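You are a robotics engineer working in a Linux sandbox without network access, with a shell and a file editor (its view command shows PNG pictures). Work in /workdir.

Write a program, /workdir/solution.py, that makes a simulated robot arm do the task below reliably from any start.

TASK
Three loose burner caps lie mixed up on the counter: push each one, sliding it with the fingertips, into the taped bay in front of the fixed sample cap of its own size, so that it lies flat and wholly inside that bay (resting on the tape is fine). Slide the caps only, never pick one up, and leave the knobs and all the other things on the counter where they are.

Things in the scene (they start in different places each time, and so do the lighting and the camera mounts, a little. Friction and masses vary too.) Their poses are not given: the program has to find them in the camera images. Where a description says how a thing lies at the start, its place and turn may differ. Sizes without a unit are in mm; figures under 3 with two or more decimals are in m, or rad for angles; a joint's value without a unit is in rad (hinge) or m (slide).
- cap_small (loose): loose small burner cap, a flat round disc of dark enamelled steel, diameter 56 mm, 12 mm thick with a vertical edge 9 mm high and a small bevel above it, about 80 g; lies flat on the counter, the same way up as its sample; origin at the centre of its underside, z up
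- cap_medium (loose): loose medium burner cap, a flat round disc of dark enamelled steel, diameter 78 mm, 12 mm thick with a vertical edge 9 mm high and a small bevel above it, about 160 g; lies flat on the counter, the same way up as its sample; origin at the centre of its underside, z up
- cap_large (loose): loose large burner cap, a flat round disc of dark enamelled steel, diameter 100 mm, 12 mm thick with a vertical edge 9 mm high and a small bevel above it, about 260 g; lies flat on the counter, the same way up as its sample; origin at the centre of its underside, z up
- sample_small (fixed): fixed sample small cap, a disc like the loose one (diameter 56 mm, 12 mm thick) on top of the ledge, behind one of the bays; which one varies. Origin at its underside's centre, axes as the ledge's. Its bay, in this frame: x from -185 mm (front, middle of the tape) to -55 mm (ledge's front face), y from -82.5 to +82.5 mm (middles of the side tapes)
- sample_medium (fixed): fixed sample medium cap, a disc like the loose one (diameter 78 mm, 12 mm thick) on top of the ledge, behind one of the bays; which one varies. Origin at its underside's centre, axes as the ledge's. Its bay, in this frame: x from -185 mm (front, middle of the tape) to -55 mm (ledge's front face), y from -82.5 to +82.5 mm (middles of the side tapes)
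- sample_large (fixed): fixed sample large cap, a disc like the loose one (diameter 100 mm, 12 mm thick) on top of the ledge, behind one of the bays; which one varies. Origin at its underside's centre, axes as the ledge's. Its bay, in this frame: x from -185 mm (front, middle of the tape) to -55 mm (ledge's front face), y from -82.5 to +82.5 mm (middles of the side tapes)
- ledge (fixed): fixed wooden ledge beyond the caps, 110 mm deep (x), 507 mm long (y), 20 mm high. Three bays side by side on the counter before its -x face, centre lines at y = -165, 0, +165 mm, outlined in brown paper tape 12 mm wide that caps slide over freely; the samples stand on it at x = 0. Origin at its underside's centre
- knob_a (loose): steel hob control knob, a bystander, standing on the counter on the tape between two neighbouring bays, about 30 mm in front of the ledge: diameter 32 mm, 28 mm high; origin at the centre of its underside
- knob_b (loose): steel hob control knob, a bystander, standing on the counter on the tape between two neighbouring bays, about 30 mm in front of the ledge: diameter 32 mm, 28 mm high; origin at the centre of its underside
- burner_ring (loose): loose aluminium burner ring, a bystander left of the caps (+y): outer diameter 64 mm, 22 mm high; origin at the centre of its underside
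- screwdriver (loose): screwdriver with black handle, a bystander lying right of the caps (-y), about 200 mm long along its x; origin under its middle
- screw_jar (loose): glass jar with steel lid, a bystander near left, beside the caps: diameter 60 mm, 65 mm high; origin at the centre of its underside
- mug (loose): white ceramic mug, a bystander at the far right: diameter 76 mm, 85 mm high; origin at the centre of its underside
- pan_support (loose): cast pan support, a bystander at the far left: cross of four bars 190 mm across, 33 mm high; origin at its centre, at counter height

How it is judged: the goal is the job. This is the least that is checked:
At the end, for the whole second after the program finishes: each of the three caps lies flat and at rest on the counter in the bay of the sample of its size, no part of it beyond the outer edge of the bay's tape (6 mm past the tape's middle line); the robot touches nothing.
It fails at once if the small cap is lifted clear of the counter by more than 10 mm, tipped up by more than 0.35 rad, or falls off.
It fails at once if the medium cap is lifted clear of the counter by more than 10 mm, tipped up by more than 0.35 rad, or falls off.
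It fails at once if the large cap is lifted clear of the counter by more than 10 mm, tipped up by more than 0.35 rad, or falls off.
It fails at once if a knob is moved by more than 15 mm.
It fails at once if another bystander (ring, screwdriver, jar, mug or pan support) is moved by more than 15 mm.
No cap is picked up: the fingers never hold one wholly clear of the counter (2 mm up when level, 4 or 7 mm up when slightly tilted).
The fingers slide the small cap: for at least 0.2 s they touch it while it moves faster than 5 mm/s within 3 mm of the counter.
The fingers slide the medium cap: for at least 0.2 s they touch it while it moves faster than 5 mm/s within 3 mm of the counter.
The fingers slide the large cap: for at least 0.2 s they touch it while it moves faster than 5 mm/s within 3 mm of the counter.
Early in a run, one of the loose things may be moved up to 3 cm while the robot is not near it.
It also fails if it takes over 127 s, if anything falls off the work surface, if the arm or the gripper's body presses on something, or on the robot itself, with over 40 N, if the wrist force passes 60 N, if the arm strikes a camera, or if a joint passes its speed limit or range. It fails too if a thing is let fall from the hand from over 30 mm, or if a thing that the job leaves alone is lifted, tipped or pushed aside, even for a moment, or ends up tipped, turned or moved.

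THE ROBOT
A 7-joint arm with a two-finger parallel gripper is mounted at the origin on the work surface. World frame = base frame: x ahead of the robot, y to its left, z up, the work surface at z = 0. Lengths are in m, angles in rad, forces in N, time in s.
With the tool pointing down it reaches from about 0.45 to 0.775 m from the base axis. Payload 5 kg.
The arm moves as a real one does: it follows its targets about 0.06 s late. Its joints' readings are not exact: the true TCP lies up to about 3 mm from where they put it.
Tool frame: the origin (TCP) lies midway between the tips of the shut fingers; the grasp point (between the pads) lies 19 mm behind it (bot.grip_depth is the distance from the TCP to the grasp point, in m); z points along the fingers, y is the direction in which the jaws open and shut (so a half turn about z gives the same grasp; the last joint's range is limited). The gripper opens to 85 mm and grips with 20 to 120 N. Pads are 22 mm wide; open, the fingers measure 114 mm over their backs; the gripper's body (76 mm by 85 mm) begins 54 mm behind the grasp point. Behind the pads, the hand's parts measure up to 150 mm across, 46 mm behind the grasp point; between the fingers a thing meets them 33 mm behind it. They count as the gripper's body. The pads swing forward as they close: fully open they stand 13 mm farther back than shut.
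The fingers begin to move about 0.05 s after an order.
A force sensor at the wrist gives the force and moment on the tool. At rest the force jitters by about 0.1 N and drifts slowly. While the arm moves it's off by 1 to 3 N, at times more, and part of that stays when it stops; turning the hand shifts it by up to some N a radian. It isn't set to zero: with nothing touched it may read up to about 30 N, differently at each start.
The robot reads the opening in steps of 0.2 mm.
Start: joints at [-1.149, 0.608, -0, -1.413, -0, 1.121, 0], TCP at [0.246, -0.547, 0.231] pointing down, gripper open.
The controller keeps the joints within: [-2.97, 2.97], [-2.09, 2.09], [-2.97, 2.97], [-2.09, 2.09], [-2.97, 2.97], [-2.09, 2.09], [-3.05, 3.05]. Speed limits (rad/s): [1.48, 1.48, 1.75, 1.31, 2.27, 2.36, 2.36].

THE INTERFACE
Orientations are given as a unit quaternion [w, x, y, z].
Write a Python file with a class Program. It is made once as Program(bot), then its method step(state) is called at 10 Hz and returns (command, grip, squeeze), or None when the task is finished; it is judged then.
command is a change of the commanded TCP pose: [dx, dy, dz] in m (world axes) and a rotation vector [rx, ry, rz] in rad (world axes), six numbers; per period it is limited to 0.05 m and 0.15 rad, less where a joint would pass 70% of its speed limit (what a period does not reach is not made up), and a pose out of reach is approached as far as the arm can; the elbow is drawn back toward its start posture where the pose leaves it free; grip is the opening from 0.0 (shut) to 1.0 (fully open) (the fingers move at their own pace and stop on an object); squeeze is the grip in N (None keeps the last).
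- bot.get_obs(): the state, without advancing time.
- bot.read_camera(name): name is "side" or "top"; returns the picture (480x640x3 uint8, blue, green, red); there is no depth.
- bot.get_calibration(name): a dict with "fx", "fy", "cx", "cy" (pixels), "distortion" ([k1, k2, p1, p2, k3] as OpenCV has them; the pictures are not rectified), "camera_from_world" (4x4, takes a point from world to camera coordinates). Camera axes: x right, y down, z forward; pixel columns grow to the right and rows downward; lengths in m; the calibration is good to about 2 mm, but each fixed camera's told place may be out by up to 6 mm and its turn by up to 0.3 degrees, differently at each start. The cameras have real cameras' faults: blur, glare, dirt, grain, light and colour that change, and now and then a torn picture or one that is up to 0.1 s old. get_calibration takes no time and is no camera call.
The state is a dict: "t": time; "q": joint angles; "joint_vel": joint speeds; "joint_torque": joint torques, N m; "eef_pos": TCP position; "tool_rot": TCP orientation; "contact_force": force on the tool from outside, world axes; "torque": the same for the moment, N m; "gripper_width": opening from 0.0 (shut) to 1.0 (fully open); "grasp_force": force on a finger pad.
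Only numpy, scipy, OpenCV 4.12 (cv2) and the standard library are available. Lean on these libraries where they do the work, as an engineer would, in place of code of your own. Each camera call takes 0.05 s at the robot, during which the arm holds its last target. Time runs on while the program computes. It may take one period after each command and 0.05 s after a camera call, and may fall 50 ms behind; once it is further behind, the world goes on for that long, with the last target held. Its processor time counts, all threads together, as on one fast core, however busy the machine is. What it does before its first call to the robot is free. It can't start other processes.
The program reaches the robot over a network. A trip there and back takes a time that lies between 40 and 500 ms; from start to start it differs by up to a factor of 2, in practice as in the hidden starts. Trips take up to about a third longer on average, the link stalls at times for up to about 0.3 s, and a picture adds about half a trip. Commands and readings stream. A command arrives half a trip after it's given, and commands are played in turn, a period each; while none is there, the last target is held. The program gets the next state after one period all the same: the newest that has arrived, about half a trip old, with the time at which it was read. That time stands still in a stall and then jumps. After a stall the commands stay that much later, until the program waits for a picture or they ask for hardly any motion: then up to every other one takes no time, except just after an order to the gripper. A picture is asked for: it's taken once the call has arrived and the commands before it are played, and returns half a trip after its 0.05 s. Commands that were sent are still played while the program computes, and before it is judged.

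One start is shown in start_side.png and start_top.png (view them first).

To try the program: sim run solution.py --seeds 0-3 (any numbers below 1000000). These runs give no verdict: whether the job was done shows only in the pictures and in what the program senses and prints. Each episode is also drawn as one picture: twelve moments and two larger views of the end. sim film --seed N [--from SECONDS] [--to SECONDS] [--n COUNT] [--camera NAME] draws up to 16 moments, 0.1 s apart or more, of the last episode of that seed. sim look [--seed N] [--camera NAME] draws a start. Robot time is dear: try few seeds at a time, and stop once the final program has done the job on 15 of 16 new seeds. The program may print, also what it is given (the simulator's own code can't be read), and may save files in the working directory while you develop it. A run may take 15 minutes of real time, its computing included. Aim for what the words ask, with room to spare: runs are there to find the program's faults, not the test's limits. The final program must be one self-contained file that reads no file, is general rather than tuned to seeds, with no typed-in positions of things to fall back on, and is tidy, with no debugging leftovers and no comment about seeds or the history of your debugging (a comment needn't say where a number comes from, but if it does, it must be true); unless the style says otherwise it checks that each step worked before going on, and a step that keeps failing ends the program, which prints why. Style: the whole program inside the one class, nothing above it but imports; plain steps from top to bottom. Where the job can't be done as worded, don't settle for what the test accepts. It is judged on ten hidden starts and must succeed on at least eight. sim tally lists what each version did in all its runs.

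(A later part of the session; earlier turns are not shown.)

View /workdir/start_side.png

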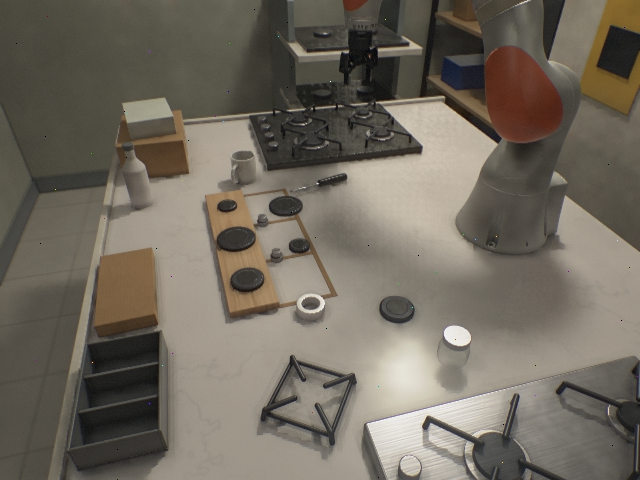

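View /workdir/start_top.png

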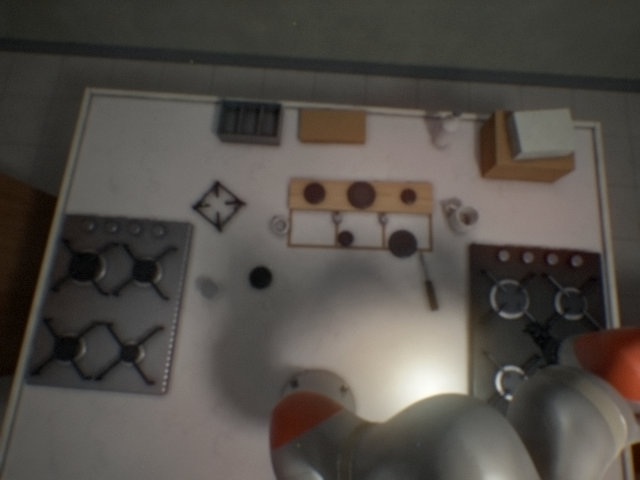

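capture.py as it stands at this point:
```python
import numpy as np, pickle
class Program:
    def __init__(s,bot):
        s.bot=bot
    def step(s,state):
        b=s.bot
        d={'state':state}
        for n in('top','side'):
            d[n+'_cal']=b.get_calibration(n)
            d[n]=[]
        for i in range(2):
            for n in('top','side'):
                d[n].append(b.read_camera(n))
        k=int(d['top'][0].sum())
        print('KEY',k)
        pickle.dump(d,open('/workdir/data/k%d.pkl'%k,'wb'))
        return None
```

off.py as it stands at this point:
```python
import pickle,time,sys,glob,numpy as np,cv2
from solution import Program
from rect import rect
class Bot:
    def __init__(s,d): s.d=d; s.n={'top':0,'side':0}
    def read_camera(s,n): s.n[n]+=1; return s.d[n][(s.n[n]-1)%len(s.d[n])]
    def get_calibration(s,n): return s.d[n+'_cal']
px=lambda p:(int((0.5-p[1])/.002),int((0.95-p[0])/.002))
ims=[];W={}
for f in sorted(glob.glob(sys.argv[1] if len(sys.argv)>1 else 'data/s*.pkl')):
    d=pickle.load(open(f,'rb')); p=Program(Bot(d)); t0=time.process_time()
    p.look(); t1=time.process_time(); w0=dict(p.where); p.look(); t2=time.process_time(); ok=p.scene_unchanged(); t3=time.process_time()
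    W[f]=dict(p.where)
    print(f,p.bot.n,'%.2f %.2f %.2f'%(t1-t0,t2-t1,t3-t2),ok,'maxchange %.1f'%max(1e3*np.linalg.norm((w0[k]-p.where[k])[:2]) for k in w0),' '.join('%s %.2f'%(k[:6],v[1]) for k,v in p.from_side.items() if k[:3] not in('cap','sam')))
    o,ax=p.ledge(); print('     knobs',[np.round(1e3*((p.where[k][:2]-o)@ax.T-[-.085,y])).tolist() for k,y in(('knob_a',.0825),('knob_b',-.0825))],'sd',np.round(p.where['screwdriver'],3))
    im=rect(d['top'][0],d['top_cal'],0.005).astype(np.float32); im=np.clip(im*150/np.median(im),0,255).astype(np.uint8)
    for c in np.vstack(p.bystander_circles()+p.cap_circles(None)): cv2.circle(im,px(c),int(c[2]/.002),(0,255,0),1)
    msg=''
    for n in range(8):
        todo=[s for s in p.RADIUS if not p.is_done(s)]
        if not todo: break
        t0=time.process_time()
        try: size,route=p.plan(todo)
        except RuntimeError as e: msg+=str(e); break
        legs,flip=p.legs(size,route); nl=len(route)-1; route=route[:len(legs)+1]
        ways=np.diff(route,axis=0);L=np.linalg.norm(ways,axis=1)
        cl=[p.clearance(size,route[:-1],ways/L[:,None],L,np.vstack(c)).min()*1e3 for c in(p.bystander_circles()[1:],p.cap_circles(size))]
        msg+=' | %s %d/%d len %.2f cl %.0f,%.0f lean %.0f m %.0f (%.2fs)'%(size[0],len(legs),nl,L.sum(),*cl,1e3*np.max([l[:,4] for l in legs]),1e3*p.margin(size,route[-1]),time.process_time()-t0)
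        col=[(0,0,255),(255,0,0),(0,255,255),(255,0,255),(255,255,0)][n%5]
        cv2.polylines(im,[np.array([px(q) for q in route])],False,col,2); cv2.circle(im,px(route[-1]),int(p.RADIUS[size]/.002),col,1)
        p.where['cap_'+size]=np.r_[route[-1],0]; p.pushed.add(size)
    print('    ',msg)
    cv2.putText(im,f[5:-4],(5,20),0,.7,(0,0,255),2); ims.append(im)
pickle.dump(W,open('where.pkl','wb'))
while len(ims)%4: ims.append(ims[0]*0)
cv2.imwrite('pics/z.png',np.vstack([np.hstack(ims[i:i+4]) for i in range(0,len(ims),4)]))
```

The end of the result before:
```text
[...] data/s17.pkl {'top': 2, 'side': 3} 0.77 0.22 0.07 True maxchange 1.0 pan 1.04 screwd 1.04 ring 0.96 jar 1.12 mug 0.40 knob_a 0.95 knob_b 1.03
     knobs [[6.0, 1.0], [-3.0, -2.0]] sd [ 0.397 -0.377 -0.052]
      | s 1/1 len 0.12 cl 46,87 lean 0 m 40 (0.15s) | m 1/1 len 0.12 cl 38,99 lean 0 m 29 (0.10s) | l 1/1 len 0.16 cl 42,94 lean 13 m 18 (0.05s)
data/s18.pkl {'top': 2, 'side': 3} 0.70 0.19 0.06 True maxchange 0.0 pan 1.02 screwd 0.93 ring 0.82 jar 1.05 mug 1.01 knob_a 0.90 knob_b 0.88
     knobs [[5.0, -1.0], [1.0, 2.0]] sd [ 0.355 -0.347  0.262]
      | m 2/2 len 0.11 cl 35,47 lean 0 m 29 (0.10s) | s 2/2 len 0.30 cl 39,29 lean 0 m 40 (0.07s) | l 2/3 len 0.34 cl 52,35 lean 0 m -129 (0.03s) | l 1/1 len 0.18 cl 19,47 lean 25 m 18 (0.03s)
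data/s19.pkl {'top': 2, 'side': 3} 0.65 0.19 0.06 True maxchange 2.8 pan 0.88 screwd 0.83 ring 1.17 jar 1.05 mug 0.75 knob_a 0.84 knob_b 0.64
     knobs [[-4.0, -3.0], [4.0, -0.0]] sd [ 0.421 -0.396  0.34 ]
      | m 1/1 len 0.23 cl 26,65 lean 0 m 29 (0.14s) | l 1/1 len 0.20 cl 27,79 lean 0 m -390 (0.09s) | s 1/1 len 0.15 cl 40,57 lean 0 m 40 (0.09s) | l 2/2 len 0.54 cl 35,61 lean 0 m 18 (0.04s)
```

```bash
cd /workdir; cat > devtail.py <<'E'


import pickle
Base = Program
class Spy:
    def __init__(s, bot, owner): s.b=bot; s.o=owner
    def read_camera(s, n):
        im=s.b.read_camera(n); s.o.pics.append((s.o.state['t'],n,im)); return im
    def get_calibration(s, n): return s.b.get_calibration(n)
class Program(Base):
    def __init__(s, bot):
        super().__init__(Spy(bot,s)); s.pics=[]; s.log=[]; s.fmax=0; s.q=[]
    def step(s, state):
        r=super().step(state); s.q.append(state['q'])
        if r is None:
            q=np.array(s.q); print('q4 min %.3f q7 max %.2f'%(q[:,3].min(),np.abs(q[:,6]).max()))
            k=int(s.pics[0][2].sum()); print('KEY',k)
            pickle.dump(dict(pics=s.pics,log=s.log,top_cal=s.bot.get_calibration('top'),side_cal=s.bot.get_calibration('side')),open('/workdir/data/k%d.pkl'%k,'wb'))
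        return r
    def look(s):
        old=dict(s.where); super().look(); s.log.append((len(s.pics),dict(s.where),dict(s.shift)))
        ch={k:np.round(1e3*(s.where[k]-old[k])[:2]).tolist() for k in old if np.linalg.norm((s.where[k]-old[k])[:2])>0.004 and k!='cap_'+s.cur}
        if ch: print('  t%.1f CHANGED'%s.state['t'],ch)
    def push(s,size,route):
        s.cur=size; legs,_=s.legs(size,route); r=route[:len(legs)+1]
        w=np.diff(r,axis=0);L=np.linalg.norm(w,axis=1)
        cl=[s.clearance(size,r[:-1],w/L[:,None],L,np.vstack(c)).min()*1e3 for c in(s.bystander_circles()[1:],s.cap_circles(size))]
        print('t%.1f'%s.state['t'],size,'%d/%d'%(len(legs),len(route)-1),np.round(r*1e3).astype(int).tolist(),'cl %.0f,%.0f lean %.0f'%(*cl,1e3*np.max([l[:,4] for l in legs])))
        s.exp=yield from super().push(size,route)
        return s.exp
    def correct_cameras(s,e):
        print('     err',np.round(1e3*(s.where['cap_'+s.cur][:2]-s.exp),1))
        super().correct_cameras(e)
E
cat > dev.sh <<'E'
cat solution.py devtail.py > dev.py
sim run dev.py --seeds $1 > o.txt; grep -v KEY o.txt | sed 's/peaks (forces.*limit)://; /printed:/d'
awk '/^seed/{s=$2+0} /KEY/{printf "mv data/k%s.pkl data/r%03d.pkl\n",$2,s}' o.txt | sh
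E
time sh dev.sh 0,3,5 || true
```

```text
seed 0: ran (41.3 s, 2.09 s of it while the program computed)
   {'wrist_N': 7.81, 'joint_speed': 0.48}
    t0.0 small 1/1 [[460, -190], [618, -139]] cl 50,199 lean 0
         err [2.1 0.1]
    t10.8 large 2/2 [[568, 155], [569, -5], [629, 24]] cl 22,44 lean 0
         err [ 0.2 -0.8]
    t26.4 medium 1/1 [[436, 88], [642, 187]] cl 35,52 lean 41
         err [ 0.3 -1.1]
    Done. Inside the tape's outer edge by: large 18 mm, medium 29 mm, small 41 mm
    q4 min -2.052 q7 max 1.85
seed 3: ran (65.36 s, 2.79 s of it while the program computed)
   {'wrist_N': 9.68, 'joint_speed': 0.54}
    t0.0 large 2/2 [[485, 181], [450, 127], [598, 8]] cl 19,31 lean 0
    The cap_small is not where it was expected.
      t11.9 CHANGED {'cap_small': [-19.0, 1.0]}
    The push of the large cap did not go as planned.
    t11.9 large 1/1 [[451, 125], [598, 8]] cl 19,30 lean 0
         err [-1.4 -4.6]
    t23.1 medium 2/2 [[439, -12], [484, -99], [602, -151]] cl 24,34 lean 30
         err [ 0.3 -1.9]
    t36.4 small 2/3 [[555, -240], [454, -131], [481, 133]] cl 6,21 lean 0
         err [1.8 1. ]
    t52.1 small 1/1 [[482, 134], [597, 168]] cl 45,69 lean 0
         err [0.9 0.6]
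    Done. Inside the tape's outer edge by: large 17 mm, medium 29 mm, small 41 mm
    q4 min -2.052 q7 max 1.79
seed 5: ran (68.62 s, 3.14 s of it while the program computed)
   {'wrist_N': 9.57, 'joint_speed': 0.54}
    t0.0 large 2/2 [[535, -39], [544, -160], [601, -172]] cl 34,35 lean 0
    The cap_medium is not where it was expected.
      t6.4 CHANGED {'cap_medium': [18.0, -13.0]}
    The push of the large cap did not go as planned.
    t6.4 large 2/2 [[535, -39], [544, -160], [601, -172]] cl 34,35 lean 0
    The mug is not where it was expected.
    The push of the large cap did not go as planned.
    t16.8 small 1/1 [[402, -131], [614, 184]] cl 35,49 lean 60
         err [ 0.3 -3.2]
    t29.9 large 1/1 [[544, -156], [600, -179]] cl 43,266 lean 0
         err [-1.   3.4]
    t38.4 medium 1/3 [[378, 232], [439, 241]] cl 25,118 lean 42
         err [ 1.1 -0.2]
    t48.6 medium 2/2 [[440, 241], [406, 176], [607, 4]] cl 33,72 lean 16
         err [0. 1.]
    Done. Inside the tape's outer edge by: large 17 mm, medium 29 mm, small 40 mm
    q4 min -2.052 q7 max 2.28
seed 0 drawn, picture: /workdir/pics/film_25_0.png
seed 3 drawn, picture: /workdir/pics/film_25_3.png
seed 5 drawn, picture: /workdir/pics/film_25_5.png
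3 run

real	0m57.238s
user	0m0.041s
sys	0m0.008s
```

View /workdir/pics/film_25_3.png

View /workdir/pics/film_25_5.png

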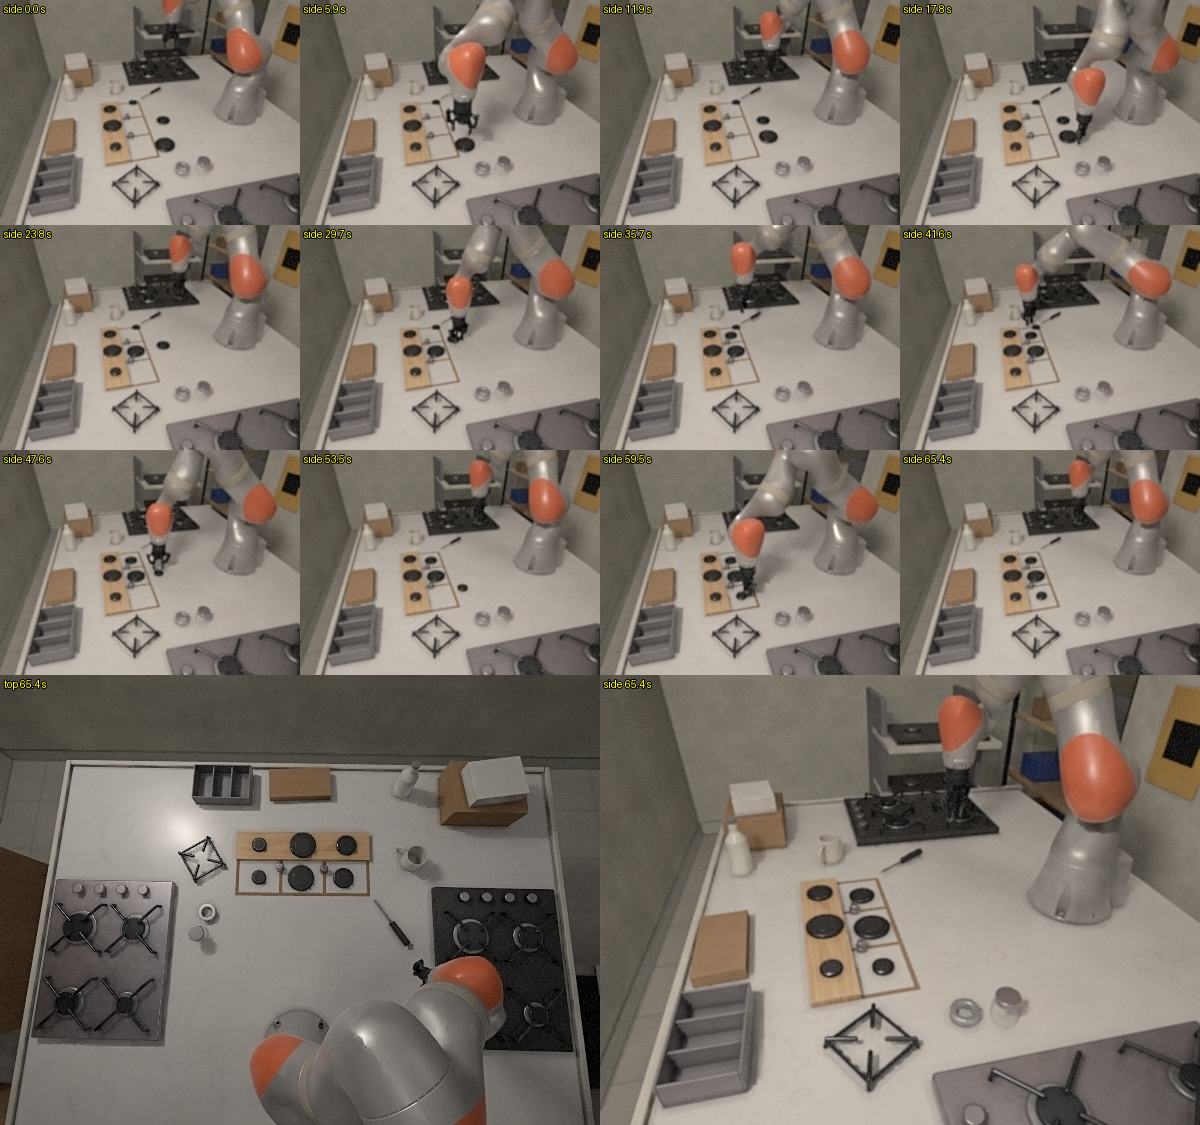

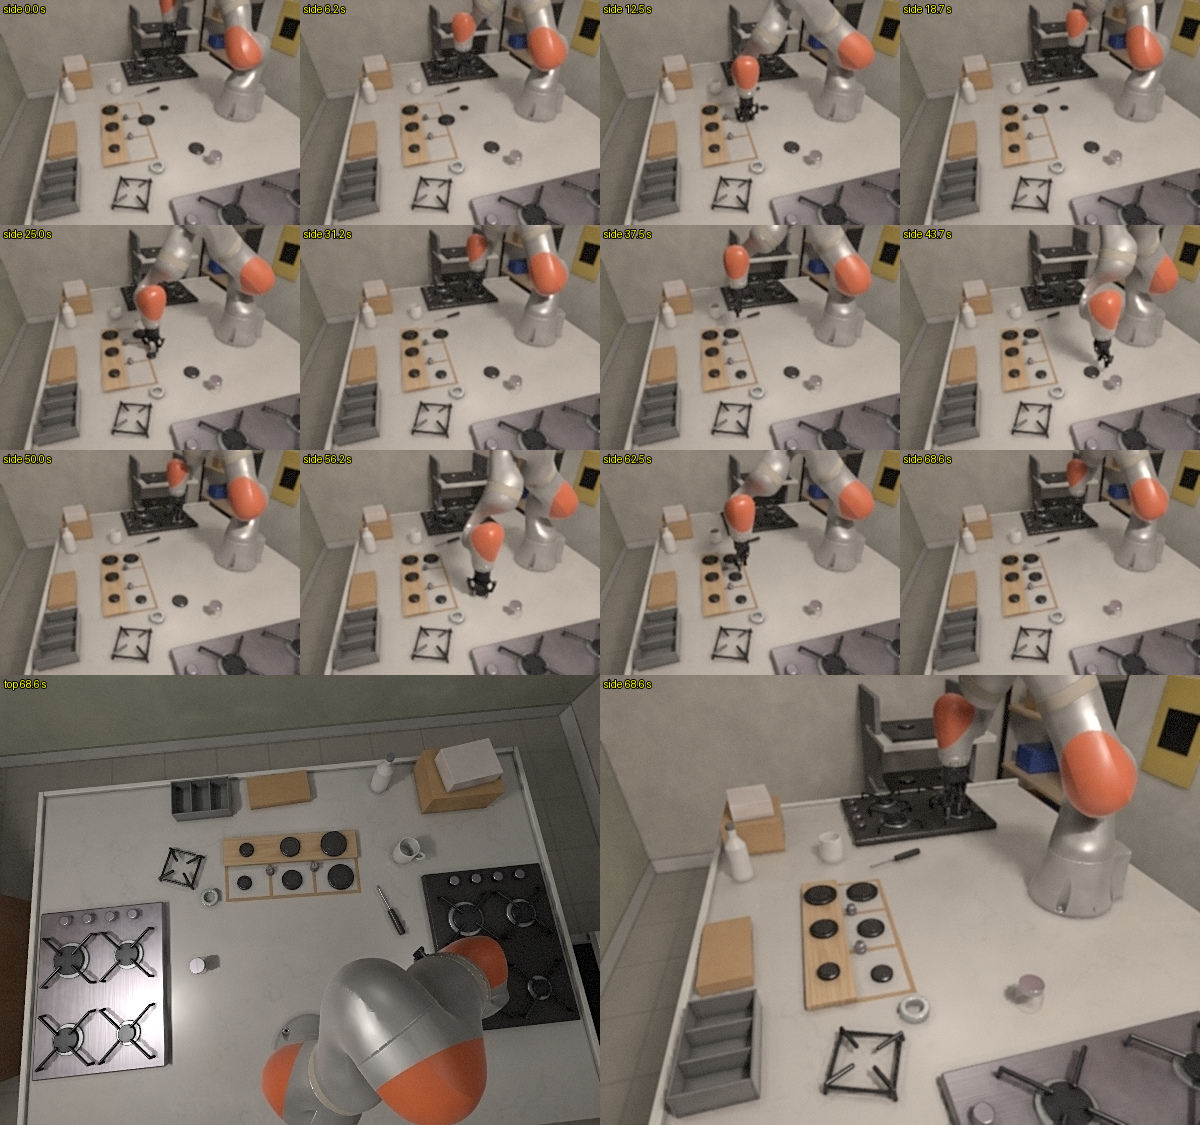

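```bash
cd /workdir; sim run capture.py --seeds 20-55 > o.txt; awk '/^seed/{s=$2+0} /KEY/{printf "mv data/k%s.pkl data/t%02d.pkl\n",$2,s}' o.txt | sh
OPENBLAS_NUM_THREADS=1 python3 off.py 'data/t*.pkl' | cut -c1-330; python3 -c "
import cv2
a=cv2.imread('pics/z.png');cv2.imwrite('pics/z1.png',a[:1750]);cv2.imwrite('pics/z2.png',a[1750:])"
```

View /workdir/pics/z1.png

View /workdir/pics/z2.png

```text
data/t20.pkl {'top': 2, 'side': 3} 0.66 0.19 0.06 True maxchange 1.4 pan 0.91 screwd 0.84 ring 1.21 jar 0.98 mug 0.76 knob_a 0.70 knob_b 0.74
     knobs [[-2.0, 0.0], [-2.0, 3.0]] sd [ 0.463 -0.372  0.262]
      | s 1/1 len 0.17 cl 42,100 lean 21 m 40 (0.09s) | m 1/1 len 0.23 cl 32,99 lean 0 m 29 (0.05s) | l 3/3 len 0.67 cl 12,51 lean 81 m 13 (0.02s)
Traceback (most recent call last):
  File "/workdir/off.py", line 12, in <module>
    p.look(); t1=time.process_time(); w0=dict(p.where); p.look(); t2=time.process_time(); ok=p.scene_unchanged(); t3=time.process_time()
    ~~~~~~^^
  File "/workdir/solution.py", line 415, in look
    raise RuntimeError(f"cannot find the {missing} in the pictures")
RuntimeError: cannot find the sample_large in the pictures
Traceback (most recent call last):
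  File "<string>", line 3, in <module>
    a=cv2.imread('pics/z.png');cv2.imwrite('pics/z1.png',a[:1750]);cv2.imwrite('pics/z2.png',a[1750:])
                                                                   ~~~~~~~~~~~^^^^^^^^^^^^^^^^^^^^^^^^
cv2.error: OpenCV(4.12.0) /io/opencv/modules/imgcodecs/src/loadsave.cpp:1146: error: (-215:Assertion failed) !_img.empty() in function 'imwrite'
```

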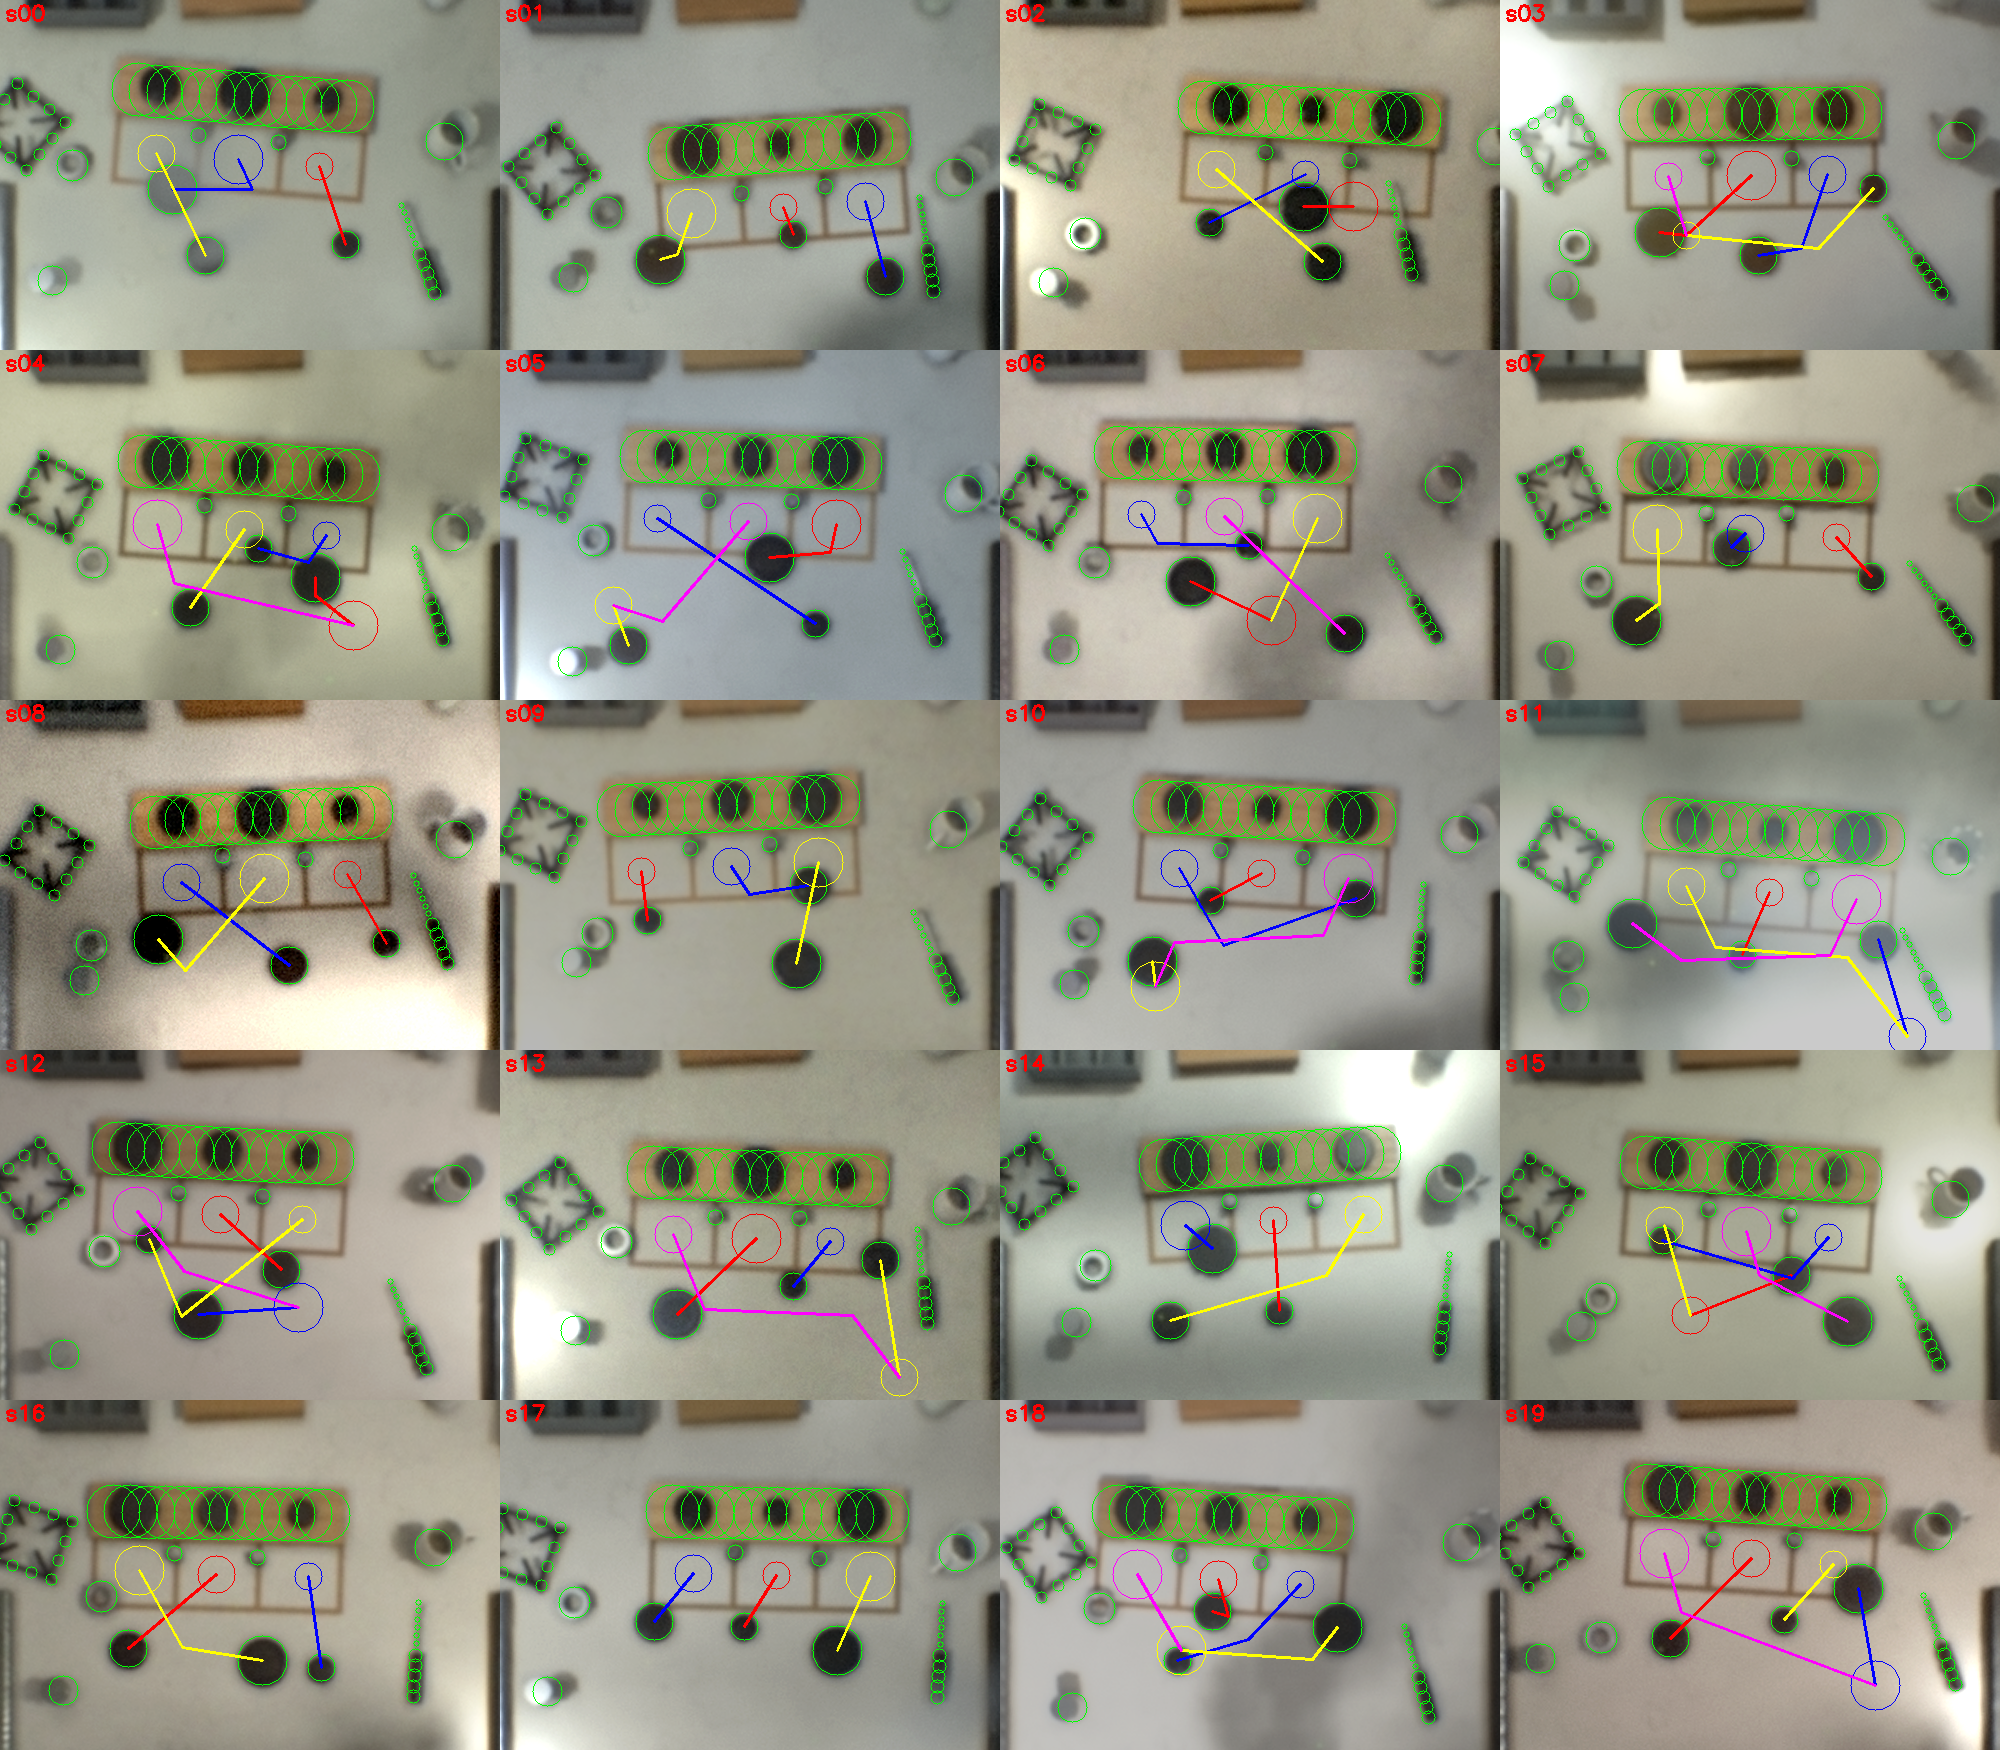

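```text
The path /workdir/pics/z2.png does not exist. Please provide a valid path.
```

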